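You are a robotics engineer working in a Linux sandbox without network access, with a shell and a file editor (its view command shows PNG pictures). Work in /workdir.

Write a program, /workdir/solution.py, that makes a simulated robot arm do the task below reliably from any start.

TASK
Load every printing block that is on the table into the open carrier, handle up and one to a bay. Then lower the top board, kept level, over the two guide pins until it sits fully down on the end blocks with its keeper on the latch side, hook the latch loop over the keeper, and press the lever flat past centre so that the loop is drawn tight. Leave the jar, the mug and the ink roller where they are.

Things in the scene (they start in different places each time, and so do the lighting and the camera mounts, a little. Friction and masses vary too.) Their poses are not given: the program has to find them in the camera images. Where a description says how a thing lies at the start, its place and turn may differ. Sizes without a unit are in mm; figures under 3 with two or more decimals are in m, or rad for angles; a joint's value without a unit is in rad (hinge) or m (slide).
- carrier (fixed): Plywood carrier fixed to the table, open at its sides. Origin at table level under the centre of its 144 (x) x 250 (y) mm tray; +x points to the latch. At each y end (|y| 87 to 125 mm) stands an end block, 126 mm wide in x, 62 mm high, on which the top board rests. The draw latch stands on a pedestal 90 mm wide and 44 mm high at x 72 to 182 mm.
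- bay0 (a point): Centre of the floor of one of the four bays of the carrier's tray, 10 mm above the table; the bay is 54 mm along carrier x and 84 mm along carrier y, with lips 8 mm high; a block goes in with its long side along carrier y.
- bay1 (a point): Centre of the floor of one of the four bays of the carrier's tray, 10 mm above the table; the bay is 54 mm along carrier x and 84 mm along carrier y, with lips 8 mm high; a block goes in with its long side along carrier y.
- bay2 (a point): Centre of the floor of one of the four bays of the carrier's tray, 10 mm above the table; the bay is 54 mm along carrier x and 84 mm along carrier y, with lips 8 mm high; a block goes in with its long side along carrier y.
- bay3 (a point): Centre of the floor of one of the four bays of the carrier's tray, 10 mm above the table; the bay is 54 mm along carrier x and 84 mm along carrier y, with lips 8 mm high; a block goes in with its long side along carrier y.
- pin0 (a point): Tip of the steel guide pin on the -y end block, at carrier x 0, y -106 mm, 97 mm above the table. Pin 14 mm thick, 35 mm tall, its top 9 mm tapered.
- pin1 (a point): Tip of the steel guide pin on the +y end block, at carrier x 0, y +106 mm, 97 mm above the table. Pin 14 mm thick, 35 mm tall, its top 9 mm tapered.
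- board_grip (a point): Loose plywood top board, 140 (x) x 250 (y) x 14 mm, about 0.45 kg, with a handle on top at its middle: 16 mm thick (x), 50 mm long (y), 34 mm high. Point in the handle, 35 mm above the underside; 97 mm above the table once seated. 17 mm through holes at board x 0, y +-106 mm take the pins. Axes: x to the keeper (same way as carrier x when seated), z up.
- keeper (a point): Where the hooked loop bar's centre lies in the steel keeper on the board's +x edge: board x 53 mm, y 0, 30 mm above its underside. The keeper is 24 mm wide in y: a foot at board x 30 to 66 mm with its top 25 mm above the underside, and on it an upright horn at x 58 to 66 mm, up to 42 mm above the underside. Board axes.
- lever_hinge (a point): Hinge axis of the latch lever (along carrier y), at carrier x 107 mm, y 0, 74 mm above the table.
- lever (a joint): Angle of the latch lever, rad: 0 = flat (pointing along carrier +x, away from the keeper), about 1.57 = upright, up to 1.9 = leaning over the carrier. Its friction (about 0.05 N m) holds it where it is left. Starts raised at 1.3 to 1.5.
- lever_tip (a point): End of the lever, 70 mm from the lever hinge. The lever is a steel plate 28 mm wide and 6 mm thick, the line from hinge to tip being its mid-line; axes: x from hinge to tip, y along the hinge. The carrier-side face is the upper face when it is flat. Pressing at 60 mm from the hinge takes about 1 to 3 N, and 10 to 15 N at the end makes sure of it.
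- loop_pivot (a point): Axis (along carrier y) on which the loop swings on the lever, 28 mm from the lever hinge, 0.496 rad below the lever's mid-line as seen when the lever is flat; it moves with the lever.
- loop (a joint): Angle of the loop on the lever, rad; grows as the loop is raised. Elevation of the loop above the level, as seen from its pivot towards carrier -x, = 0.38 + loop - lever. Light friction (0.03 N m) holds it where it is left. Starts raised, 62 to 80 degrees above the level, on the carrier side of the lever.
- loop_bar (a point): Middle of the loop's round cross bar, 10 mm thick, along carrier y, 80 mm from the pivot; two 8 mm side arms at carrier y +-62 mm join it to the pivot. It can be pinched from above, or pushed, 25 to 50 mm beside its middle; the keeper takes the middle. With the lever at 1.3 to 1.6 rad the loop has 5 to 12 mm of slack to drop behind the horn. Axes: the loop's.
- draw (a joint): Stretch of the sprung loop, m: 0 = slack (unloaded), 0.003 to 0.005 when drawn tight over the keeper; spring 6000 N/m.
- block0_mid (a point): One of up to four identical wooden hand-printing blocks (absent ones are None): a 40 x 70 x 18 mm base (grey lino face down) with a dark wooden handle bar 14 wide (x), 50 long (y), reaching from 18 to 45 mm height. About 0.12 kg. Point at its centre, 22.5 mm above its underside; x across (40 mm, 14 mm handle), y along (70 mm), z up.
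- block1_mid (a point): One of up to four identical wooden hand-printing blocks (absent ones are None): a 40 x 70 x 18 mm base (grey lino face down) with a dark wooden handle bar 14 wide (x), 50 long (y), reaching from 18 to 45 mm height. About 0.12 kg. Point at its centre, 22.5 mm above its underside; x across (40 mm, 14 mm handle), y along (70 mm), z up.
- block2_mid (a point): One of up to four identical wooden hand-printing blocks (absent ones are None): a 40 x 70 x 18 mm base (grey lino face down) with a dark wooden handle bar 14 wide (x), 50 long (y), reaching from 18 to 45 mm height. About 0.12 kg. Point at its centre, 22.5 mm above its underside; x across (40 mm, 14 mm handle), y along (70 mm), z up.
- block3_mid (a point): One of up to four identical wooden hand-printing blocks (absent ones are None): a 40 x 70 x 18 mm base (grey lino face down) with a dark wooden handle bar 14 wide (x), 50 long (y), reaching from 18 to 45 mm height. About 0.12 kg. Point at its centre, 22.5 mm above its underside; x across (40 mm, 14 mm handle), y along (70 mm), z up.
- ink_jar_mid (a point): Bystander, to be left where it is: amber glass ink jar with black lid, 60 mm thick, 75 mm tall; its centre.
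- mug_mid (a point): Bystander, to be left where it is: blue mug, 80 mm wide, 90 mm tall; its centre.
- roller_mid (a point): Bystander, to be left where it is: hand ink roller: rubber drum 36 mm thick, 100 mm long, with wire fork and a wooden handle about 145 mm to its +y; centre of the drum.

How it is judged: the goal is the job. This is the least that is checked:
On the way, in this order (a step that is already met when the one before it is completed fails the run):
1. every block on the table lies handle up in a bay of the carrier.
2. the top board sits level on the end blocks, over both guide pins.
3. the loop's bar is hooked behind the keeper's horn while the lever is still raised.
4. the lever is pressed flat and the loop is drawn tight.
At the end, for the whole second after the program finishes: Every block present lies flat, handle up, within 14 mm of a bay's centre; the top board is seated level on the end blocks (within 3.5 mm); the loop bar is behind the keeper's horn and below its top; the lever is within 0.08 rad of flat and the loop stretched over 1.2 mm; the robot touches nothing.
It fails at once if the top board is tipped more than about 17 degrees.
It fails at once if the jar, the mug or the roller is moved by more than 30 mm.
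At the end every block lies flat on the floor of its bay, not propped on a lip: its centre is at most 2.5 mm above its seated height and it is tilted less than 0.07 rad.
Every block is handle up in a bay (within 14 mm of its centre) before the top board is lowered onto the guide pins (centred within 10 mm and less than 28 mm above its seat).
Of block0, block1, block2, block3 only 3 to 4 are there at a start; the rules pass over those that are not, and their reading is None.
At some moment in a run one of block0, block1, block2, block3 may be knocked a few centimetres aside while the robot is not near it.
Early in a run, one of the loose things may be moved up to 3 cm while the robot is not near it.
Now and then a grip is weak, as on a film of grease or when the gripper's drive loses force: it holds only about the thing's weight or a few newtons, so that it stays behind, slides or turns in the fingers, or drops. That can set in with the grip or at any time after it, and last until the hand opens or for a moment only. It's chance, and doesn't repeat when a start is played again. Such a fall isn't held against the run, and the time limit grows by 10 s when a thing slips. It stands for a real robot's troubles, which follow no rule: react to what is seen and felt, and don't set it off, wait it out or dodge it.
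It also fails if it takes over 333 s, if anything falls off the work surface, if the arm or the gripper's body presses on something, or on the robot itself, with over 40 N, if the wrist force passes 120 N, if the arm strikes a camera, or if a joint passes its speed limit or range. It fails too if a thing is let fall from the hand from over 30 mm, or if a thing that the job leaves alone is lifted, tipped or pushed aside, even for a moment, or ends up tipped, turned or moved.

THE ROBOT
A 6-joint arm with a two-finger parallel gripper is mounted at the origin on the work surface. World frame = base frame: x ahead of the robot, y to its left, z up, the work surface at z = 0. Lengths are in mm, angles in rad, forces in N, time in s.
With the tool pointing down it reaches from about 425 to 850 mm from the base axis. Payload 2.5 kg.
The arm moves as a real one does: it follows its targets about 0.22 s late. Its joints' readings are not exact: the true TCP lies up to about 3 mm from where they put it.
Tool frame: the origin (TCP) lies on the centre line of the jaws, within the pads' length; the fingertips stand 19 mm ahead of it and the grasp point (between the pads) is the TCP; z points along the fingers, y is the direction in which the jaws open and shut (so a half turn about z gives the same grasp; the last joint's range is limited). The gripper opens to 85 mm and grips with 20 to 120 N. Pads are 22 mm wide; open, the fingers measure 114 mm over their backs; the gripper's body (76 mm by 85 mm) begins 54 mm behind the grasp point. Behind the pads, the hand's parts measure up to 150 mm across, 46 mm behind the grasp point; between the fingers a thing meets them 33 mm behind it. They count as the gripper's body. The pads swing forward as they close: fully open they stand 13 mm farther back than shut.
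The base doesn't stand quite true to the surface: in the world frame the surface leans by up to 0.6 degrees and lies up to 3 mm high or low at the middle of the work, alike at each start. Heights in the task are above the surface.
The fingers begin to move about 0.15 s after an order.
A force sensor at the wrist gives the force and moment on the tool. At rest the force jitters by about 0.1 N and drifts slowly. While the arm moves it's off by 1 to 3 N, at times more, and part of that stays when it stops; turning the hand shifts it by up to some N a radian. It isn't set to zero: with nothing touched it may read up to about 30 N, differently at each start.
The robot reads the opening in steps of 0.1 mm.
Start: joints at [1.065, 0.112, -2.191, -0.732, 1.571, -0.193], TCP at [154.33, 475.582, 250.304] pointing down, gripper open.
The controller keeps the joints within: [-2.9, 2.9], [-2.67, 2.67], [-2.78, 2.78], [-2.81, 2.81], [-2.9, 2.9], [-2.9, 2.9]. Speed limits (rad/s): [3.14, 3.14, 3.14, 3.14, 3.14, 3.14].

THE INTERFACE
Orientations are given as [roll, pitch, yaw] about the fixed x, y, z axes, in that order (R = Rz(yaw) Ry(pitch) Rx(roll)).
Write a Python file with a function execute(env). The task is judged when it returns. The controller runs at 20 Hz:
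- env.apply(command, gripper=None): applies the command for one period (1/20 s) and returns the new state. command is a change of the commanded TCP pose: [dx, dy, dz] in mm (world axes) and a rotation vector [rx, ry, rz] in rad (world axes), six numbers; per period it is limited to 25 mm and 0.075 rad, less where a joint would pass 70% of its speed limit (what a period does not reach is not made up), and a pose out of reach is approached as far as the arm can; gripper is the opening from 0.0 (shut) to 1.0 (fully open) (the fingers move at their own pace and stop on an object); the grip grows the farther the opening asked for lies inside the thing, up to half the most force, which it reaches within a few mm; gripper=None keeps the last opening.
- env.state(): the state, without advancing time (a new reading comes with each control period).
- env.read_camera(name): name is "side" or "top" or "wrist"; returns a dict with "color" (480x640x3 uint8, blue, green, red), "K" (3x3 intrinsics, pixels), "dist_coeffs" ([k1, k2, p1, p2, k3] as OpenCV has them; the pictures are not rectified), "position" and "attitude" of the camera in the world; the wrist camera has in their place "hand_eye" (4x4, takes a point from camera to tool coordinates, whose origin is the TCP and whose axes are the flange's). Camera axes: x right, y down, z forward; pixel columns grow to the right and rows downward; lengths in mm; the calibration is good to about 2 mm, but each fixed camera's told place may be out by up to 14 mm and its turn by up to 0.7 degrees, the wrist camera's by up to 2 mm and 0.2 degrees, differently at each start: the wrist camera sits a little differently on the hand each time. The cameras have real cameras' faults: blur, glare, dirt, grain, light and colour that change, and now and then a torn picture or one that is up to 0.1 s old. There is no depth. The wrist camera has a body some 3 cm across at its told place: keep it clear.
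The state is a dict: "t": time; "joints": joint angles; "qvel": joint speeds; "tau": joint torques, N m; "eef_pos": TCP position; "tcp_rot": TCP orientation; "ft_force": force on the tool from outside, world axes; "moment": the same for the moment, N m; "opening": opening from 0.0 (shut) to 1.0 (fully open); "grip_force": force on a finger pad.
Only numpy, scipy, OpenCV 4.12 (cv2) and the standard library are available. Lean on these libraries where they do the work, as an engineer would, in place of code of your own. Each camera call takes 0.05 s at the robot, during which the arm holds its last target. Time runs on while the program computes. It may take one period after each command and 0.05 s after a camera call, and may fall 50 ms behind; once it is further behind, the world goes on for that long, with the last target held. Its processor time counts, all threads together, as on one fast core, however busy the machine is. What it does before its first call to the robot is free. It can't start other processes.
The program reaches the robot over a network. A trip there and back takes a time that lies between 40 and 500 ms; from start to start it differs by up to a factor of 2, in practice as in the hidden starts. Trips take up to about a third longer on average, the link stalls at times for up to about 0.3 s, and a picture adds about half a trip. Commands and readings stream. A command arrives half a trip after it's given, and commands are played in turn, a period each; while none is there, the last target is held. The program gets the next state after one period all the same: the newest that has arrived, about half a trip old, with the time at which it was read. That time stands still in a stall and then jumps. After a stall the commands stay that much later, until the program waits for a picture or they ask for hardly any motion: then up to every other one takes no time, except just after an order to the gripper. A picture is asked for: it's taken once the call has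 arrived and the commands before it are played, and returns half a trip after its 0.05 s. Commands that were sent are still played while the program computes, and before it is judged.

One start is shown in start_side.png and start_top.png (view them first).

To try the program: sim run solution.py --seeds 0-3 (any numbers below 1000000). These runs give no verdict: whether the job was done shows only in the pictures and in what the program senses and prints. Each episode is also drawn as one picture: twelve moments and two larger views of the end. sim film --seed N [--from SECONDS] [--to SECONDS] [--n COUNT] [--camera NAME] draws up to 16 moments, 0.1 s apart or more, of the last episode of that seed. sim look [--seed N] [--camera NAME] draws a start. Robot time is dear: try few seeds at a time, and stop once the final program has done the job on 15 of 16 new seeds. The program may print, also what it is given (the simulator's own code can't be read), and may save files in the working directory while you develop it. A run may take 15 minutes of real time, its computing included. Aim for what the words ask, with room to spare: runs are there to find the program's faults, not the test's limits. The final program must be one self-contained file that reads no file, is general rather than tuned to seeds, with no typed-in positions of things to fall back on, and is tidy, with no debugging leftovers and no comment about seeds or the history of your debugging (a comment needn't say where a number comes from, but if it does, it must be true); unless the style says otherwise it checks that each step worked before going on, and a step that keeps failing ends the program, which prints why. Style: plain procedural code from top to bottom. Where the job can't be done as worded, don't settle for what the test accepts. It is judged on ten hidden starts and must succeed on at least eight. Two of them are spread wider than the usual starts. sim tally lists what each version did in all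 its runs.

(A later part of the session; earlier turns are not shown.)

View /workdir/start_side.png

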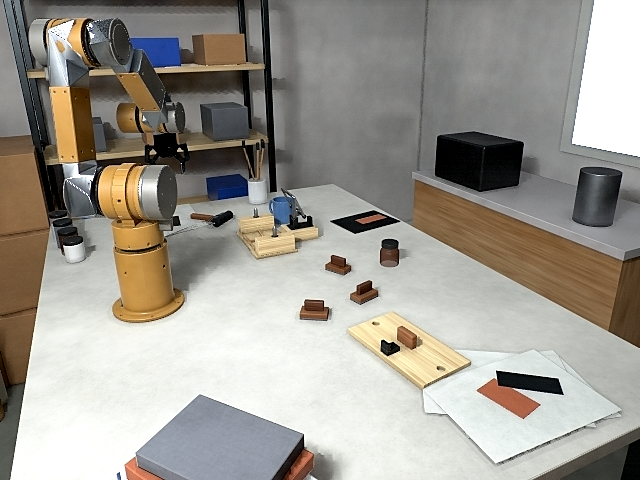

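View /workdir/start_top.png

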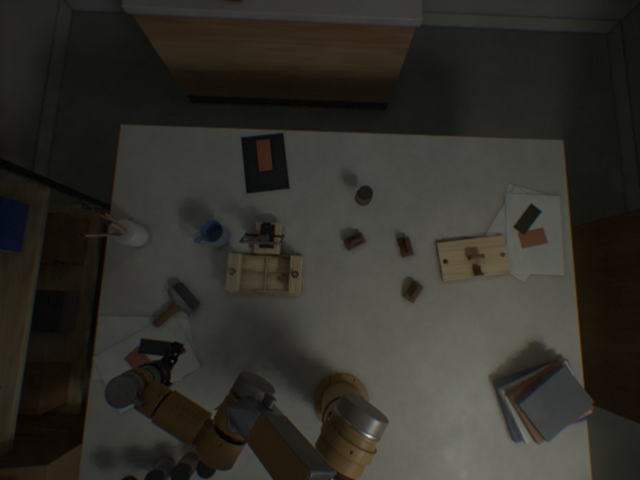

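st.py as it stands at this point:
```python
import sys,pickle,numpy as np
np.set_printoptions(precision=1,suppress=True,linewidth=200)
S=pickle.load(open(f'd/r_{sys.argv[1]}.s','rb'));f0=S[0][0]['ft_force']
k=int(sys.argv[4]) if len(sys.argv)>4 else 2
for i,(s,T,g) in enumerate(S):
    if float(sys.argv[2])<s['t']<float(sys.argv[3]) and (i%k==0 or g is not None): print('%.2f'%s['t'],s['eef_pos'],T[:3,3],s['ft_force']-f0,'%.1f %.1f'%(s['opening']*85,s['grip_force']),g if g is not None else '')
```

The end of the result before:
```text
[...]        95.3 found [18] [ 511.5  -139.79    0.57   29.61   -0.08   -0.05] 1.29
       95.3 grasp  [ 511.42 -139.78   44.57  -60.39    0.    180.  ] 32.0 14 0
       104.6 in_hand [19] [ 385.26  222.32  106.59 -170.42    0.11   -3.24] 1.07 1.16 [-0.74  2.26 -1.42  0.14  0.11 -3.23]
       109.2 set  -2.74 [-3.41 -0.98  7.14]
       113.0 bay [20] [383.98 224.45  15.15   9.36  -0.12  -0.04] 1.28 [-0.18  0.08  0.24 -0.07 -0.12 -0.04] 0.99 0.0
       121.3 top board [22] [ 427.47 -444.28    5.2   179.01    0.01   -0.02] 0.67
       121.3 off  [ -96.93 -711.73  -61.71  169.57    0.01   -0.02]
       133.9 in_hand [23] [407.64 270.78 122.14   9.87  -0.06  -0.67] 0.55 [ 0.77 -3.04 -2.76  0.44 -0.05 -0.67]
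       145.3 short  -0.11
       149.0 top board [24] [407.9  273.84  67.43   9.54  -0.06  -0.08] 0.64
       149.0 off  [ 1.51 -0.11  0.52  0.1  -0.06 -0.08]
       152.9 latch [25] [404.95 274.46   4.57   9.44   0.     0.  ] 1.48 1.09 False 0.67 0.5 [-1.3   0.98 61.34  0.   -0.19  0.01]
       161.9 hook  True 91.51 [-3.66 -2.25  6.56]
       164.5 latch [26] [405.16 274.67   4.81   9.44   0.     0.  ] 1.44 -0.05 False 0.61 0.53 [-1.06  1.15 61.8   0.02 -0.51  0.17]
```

```bash
cd /workdir && python3 st.py 79637.0 79.5 85.5 2 | cut -c1-200; python3 show.py 79637.0 3 4 5 13 14 15; cp m.png m1.png; python3 show.py 70284.0 6 14 15 16 17 18; cat show.py
```

View /workdir/m1.png

View /workdir/m.png

```text
import sys,pickle
from master import *
V,L=pickle.load(open(f'd/r_{sys.argv[1]}.pkl','rb'))
idx=[int(a) for a in sys.argv[2:]] or range(len(V))
o=[]
for i in idx:
    v=V[i];im=v['image'].copy()
    for tag,k,a in L:
        if k!=i: continue
        if tag=='latch':
            C,l,e=a[:3];p,b=loop_pivot(l),loop_bar(l,e);y=np.array([0,62,0])
            cv2.polylines(im,[project(v,place(C,[p+y,p-y,b-y,b+y])).round().astype(np.int32)],True,(0,0,255))
        elif a[1] is not None:
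            m,T=globals()[a[0]],a[1]
            for u in project(v,place(T,visible_edges(v,m,T)[:,:3])): cv2.circle(im,tuple(u.round().astype(int).tolist()),1,(0,255,0),-1)
    cv2.putText(im,f"{i} t={v['t']:.1f}",(5,25),0,.8,(0,0,255),2);o.append(im)
n=3 if len(o)<=12 else 5
while len(o)%n:o.append(o[0]*0)
m=np.vstack([np.hstack(o[i:i+n]) for i in range(0,len(o),n)])
cv2.imwrite('m.png',m if n==3 else cv2.resize(m,None,fx=.62,fy=.62,interpolation=cv2.INTER_AREA))
Traceback (most recent call last):
  File "/workdir/st.py", line 3, in <module>
    S=pickle.load(open(f'd/r_{sys.argv[1]}.s','rb'));f0=S[0][0]['ft_force']
                  ~~~~^^^^^^^^^^^^^^^^^^^^^^^^^^^^^
FileNotFoundError: [Errno 2] No such file or directory: 'd/r_79637.0.s'
Traceback (most recent call last):
  File "/workdir/show.py", line 3, in <module>
    V,L=pickle.load(open(f'd/r_{sys.argv[1]}.pkl','rb'))
                    ~~~~^^^^^^^^^^^^^^^^^^^^^^^^^^^^^^^
FileNotFoundError: [Errno 2] No such file or directory: 'd/r_79637.0.pkl'
Traceback (most recent call last):
  File "/workdir/show.py", line 3, in <module>
    V,L=pickle.load(open(f'd/r_{sys.argv[1]}.pkl','rb'))
                    ~~~~^^^^^^^^^^^^^^^^^^^^^^^^^^^^^^^
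FileNotFoundError: [Errno 2] No such file or directory: 'd/r_70284.0.pkl'
```

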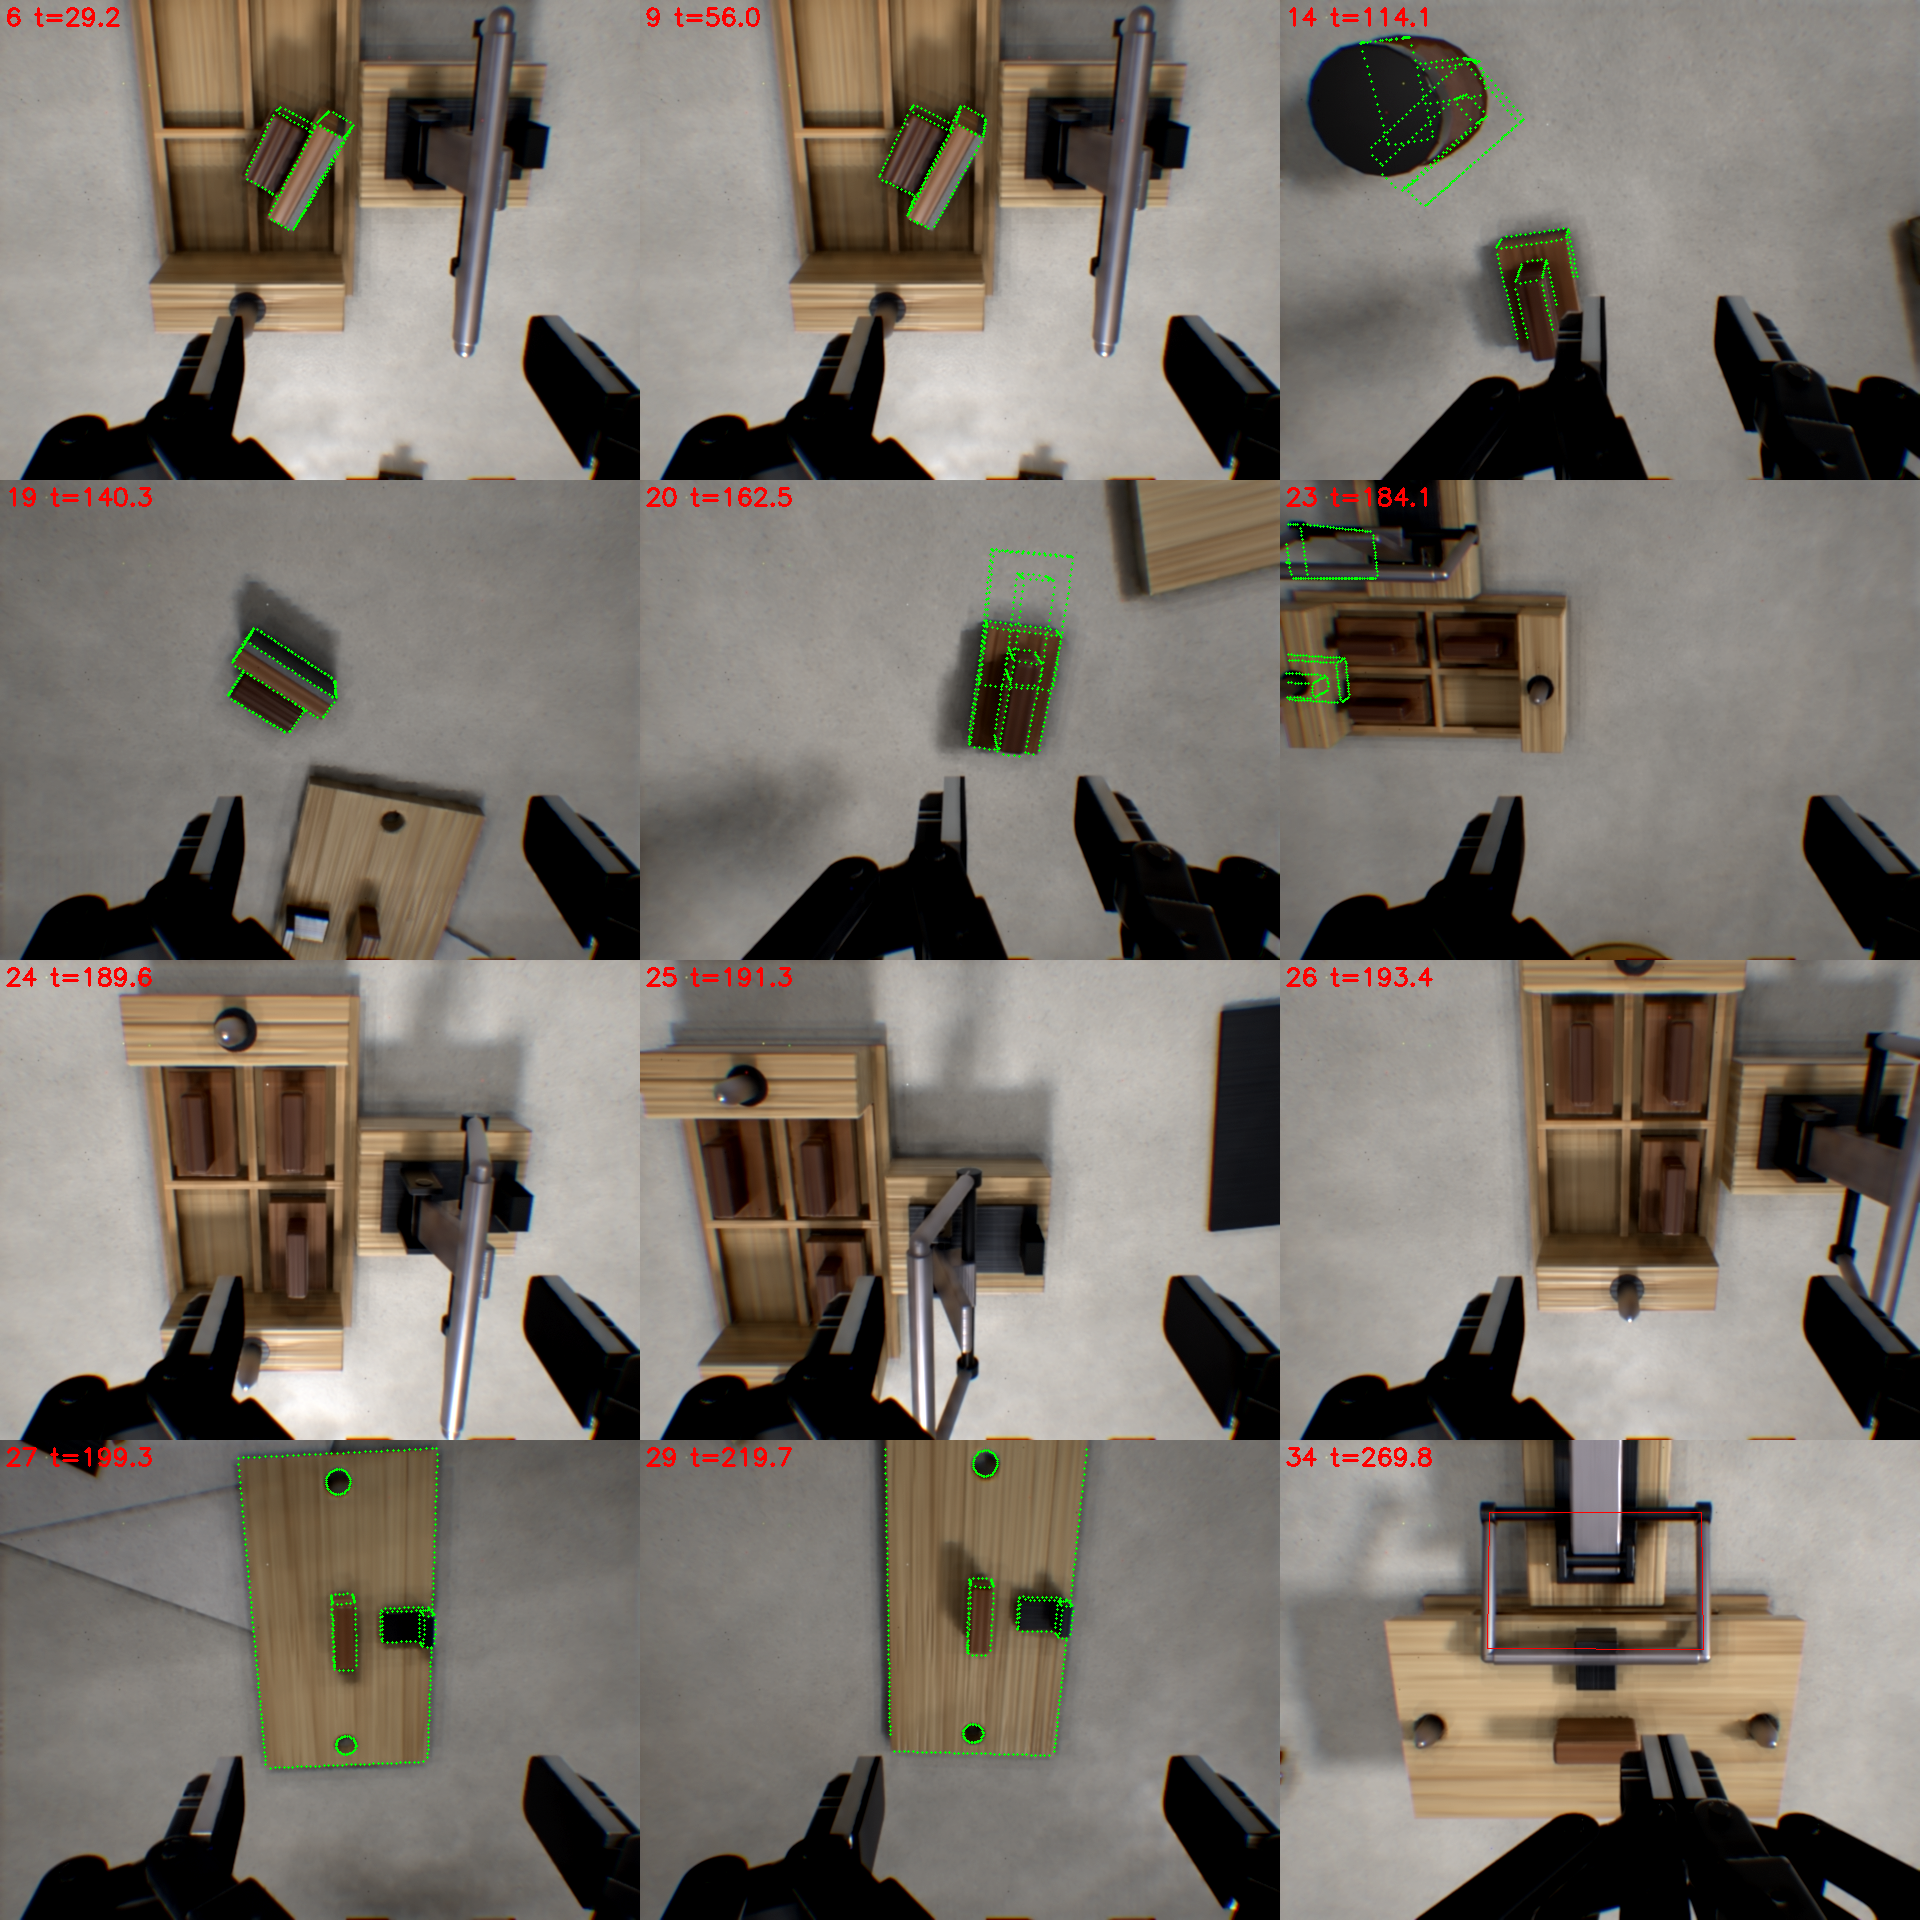

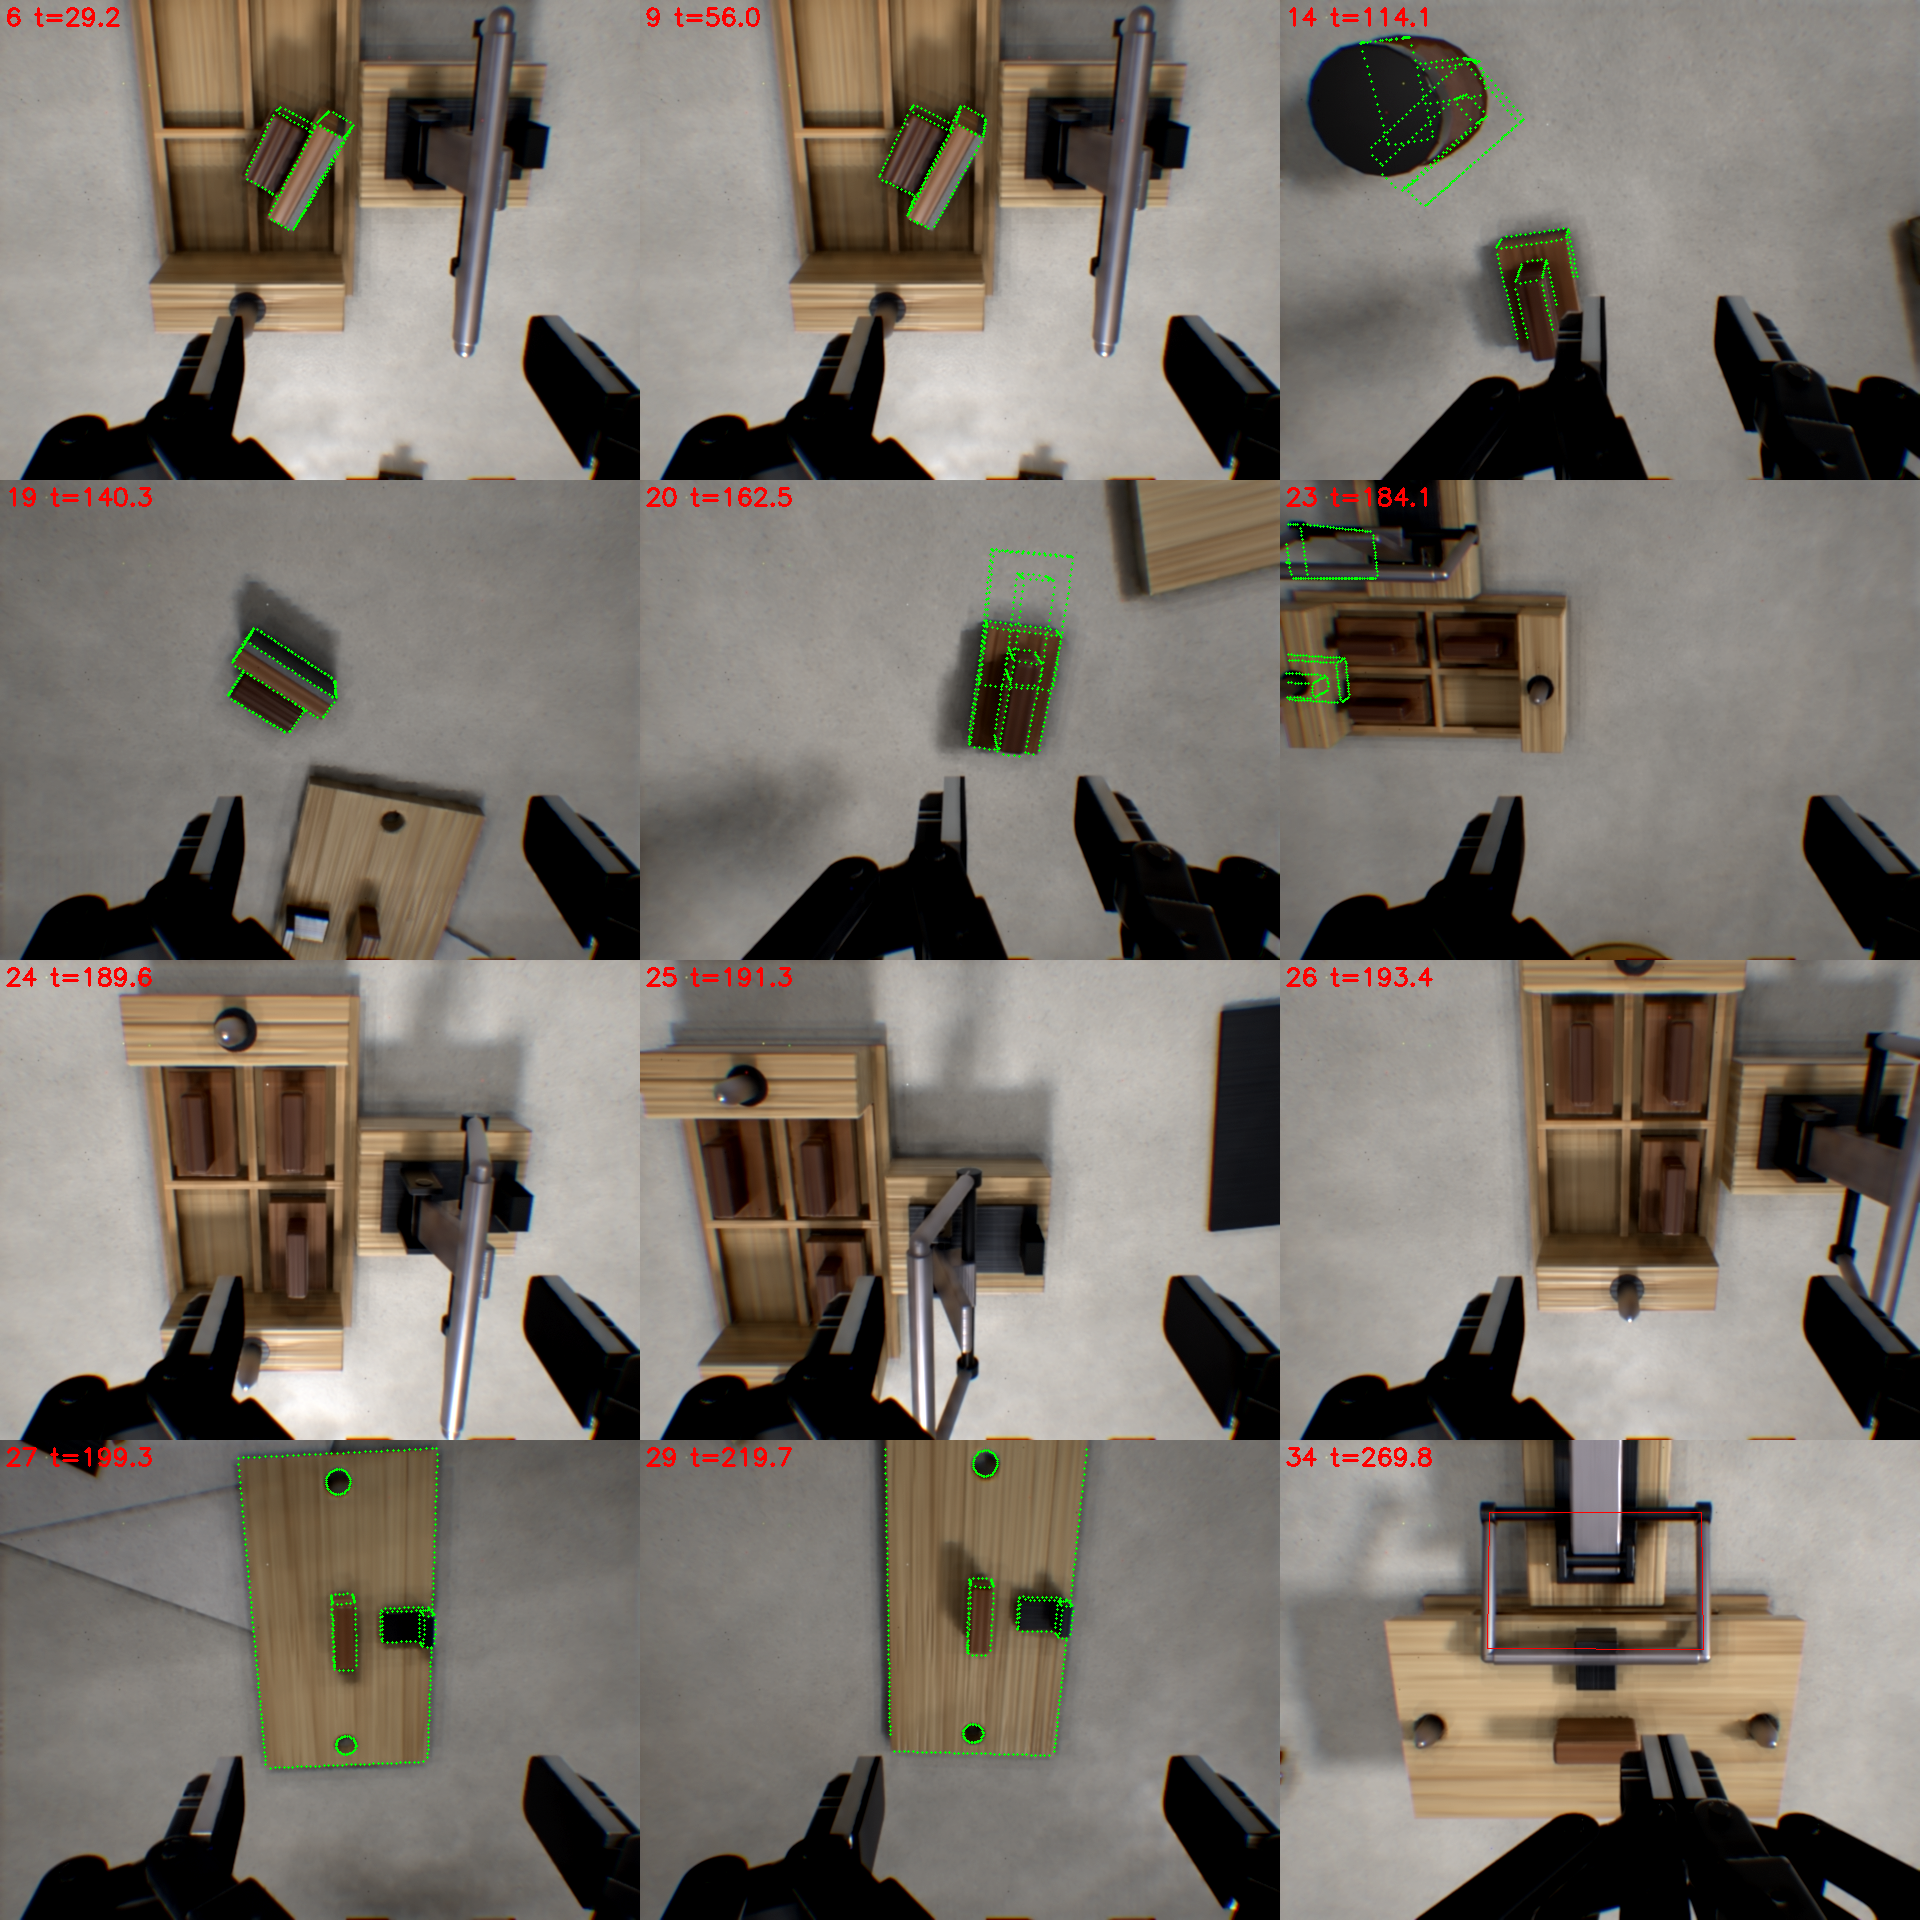

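```bash
cd /workdir && ls -t d | head -8; python3 st.py 79637 79.5 85.5 2 | cut -c1-200; python3 show.py 79637 3 4 5 13 14 15 && cp m.png m1.png; python3 show.py 70284 6 14 15 16 17 18; python3 -c "
import cv2,numpy as np
cv2.imwrite('m.png',np.vstack([cv2.imread('m1.png'),cv2.imread('m.png')]))"
```

View /workdir/m.png

```text
r_79637.s
r_79637.pkl
r_70284.s
r_70284.pkl
r_64827.s
r_64827.pkl
r_62818.s
r_62818.pkl
79.53 [ 400.3 -265.3  151.5] [ 406.9 -255.9   76.9] [0.1 0.1 0.5] 32.0 0.0 
79.61 [ 401.4 -266.2  149.6] [ 407.1 -255.6   74.2] [0.3 0.  1.5] 32.0 0.0 
79.74 [ 403.2 -264.9  133.8] [ 407.1 -255.6   70.1] [0.1 0.8 1.1] 32.0 0.0 
79.84 [ 404.8 -262.8  114.9] [ 407.1 -255.6   63.5] [0.1 0.6 0.5] 32.0 0.0 
79.94 [ 405.8 -260.1   95.8] [ 407.1 -255.6   56. ] [ 1.5 -0.7  0.5] 32.0 0.0 
80.04 [ 406.1 -257.8   82.9] [ 407.1 -255.6   49.4] [-0.2 -0.1 -0.2] 32.0 0.0 
80.11 [ 406.3 -257.1   78. ] [ 407.1 -255.6   45.3] [-0.   0.4  0.2] 32.0 0.0 
80.25 [ 407.2 -256.7   70.5] [ 407.1 -255.6   44.7] [-0.7  0.   1.4] 32.0 0.0 
80.33 [ 407.3 -256.5   65.3] [ 407.1 -255.6   44.7] [0.4 0.1 0.8] 32.0 0.0 
80.44 [ 407.3 -256.1   57.7] [ 407.1 -255.6   44.7] [0.7 0.1 0.4] 32.0 0.0 
80.53 [ 407.1 -255.9   51.9] [ 407.1 -255.6   44.7] [0.7 0.6 0.3] 32.0 0.0 
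80.63 [ 407.  -255.7   47.7] [ 407.1 -255.6   44.7] [-0.1  0.6  0. ] 32.0 0.0 
80.74 [ 407.1 -255.7   46. ] [ 407.1 -255.6   44.7] [-0.1  0.3  0.4] 32.0 0.0 
80.83 [ 407.2 -255.8   45.5] [ 407.1 -255.6   44.7] [0.1 0.3 0.8] 32.0 0.0 
80.93 [ 407.3 -255.8   45.3] [ 407.1 -255.6   44.7] [0.5 0.1 0.6] 32.0 0.0 
81.03 [ 407.2 -255.7   45.1] [ 407.1 -255.6   44.7] [0.7 0.  0.7] 32.0 0.0 
81.13 [ 407.2 -255.7   45. ] [ 407.1 -255.6   44.7] [0.3 0.3 0.4] 32.0 0.0 
81.19 [ 407.2 -255.7   44.9] [ 407.1 -255.6   44.7] [0.4 0.3 0.4] 32.0 0.0 0.0
81.29 [ 407.2 -255.7   44.8] [ 407.1 -255.6   44.7] [0.2 0.3 0.3] 32.0 0.0 
81.44 [ 407.1 -255.6   44.8] [ 407.1 -255.6   44.7] [0.2 0.1 0.3] 32.0 0.0 
81.55 [ 407.1 -255.6   44.8] [ 407.1 -255.6   44.7] [0.2 0.2 0.5] 32.0 0.0 
81.62 [ 407.1 -255.6   44.8] [ 407.1 -255.6   44.7] [0.2 0.3 0.2] 32.0 0.0 
81.73 [ 407.1 -255.6   44.7] [ 407.1 -255.6   44.7] [0.1 0.3 0.3] 18.8 0.0 
81.84 [ 407.3 -255.7   45. ] [ 407.1 -255.6   44.7] [0.1 0.7 2.6] 12.7 62.1 
81.94 [ 407.3 -255.7   45. ] [ 407.1 -255.6   44.7] [0.  0.4 3. ] 12.7 61.9 
82.03 [ 407.3 -255.7   45. ] [ 407.1 -255.6   44.7] [0.1 0.4 2.4] 12.7 61.8 
82.09 [ 407.3 -255.7   45. ] [ 407.1 -255.6   44.7] [0.1 0.2 2.3] 12.7 61.8 
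82.23 [ 407.3 -255.7   45. ] [ 407.1 -255.6   48.5] [-0.   0.2  2.3] 12.7 61.8 
82.34 [ 407.3 -255.7   45. ] [ 407.1 -255.6   58.4] [0.1 0.2 2.3] 12.7 61.8 
82.43 [ 407.3 -255.7   45. ] [ 407.1 -255.6   72.8] [0.1 0.2 2.3] 12.7 61.8 
82.53 [ 407.3 -255.7   45. ] [ 407.1 -255.6   89.9] [0.1 0.3 2.4] 12.7 61.8 
82.64 [ 406.8 -255.4   45. ] [ 407.1 -255.6  107.9] [-0.2  0.2 -1.8] 12.7 61.4 
82.73 [ 406.3 -254.8   48.8] [ 407.1 -255.6  125. ] [ 0.2 -0.1 -2.7] 12.7 61.4 
82.84 [ 406.7 -255.2   59.8] [ 407.1 -255.6  139.4] [ 0.2 -0.1 -1.2] 12.7 61.4 
82.93 [ 406.9 -255.3   72.1] [ 407.1 -255.6  149.3] [ 0.5  0.4 -2.6] 12.7 61.4 
83.03 [ 407.1 -255.5   86.7] [ 407.1 -255.6  153. ] [-0.1  0.3 -2.4] 12.7 61.4 
83.14 [ 407.2 -255.6  106.5] [ 408.3 -252.   153. ] [ 0.8 -0.2 -1.5] 12.7 61.4 
83.25 [ 406.5 -255.   123.3] [ 411.6 -241.9  153. ] [ 0.8  0.6 -0.6] 12.7 61.4 
83.30 [ 406.6 -255.   130.4] [ 416.7 -226.1  152.9] [-0.3 -0.1 -0.4] 12.7 61.4 
83.43 [ 406.5 -254.9  144.5] [ 423.3 -205.7  152.9] [-0.2 -0.3 -2.3] 12.7 61.4 
83.54 [ 406.9 -253.6  149.4] [ 431.2 -181.7  152.8] [-0.9 -0.7 -1.2] 12.7 61.4 
83.60 [ 407.8 -251.2  150.6] [ 439.8 -155.   152.7] [-0.8 -0.5 -1.3] 12.7 61.4 
83.72 [ 411.8 -241.8  152.2] [ 449.1 -126.6  152.6] [-0.6 -0.9 -0.7] 12.7 61.4 
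83.83 [ 416.8 -224.3  151.5] [458.5 -97.5 152.5] [-0.4  0.2  0.2] 13.6 13.8 
83.95 [ 422.8 -206.3  151.8] [467.9 -68.6 152.4] [-0.4  0.1  0.3] 13.1 0.0 
84.04 [ 427.  -194.5  152.2] [472.5 -54.6 152.3] [-1.1 -1.   1.3] 0.5 0.0 
84.12 [ 432.2 -179.   152.1] [472.5 -54.6 152.3] [-0.7  0.7  0.8] 0.0 0.0 
84.24 [ 441.5 -151.3  152. ] [472.5 -54.6 152.3] [0.  0.9 0.5] 0.0 0.0 
84.33 [ 449.4 -126.6  152.1] [472.5 -54.6 152.3] [-0.3  0.7  0.5] 0.0 0.0 
84.42 [ 458.2 -101.1  153. ] [472.5 -54.6 152.3] [-0.7 -0.2 -0. ] 0.0 0.0 
84.55 [467.2 -72.1 153. ] [472.5 -54.6 152.3] [-0.6  0.8 -0.3] 0.0 0.0 
84.63 [469.8 -62.5 152.9] [472.5 -54.6 152.3] [-0.5  0.7  1. ] 0.0 0.0 
84.73 [471.2 -57.7 152.8] [472.5 -54.6 152.3] [-0.6  0.4 -0.2] 0.0 0.0 
84.79 [471.7 -56.6 152.7] [472.5 -54.6 152.3] [-0.5  0.2  0.4] 0.0 0.0 
84.94 [472.2 -55.4 152.4] [472.5 -54.6 152.3] [-0.  -0.1  0.3] 0.0 0.0 
85.03 [472.3 -55.1 152.4] [472.5 -54.6 152.3] [-0.2  0.   0.2] 0.0 0.0 
85.13 [472.4 -54.9 152.4] [472.5 -54.6 152.3] [ 0.2 -0.2  0.3] 0.0 0.0 
85.23 [472.4 -54.8 152.3] [472.5 -54.6 152.3] [ 0.1 -0.   0.1] 0.0 0.0 
85.29 [472.4 -54.7 152.3] [472.5 -54.6 152.3] [-0.2 -0.   0.1] 0.0 0.0 32.0
85.34 [472.5 -54.7 152.3] [471.9 -56.4 152.3] [-0.2  0.   0.1] 0.0 0.0 
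85.42 [472.5 -54.6 152.3] [467.7 -69.3 152.3] [-0.3  0.   0.1] 0.0 0.0
```

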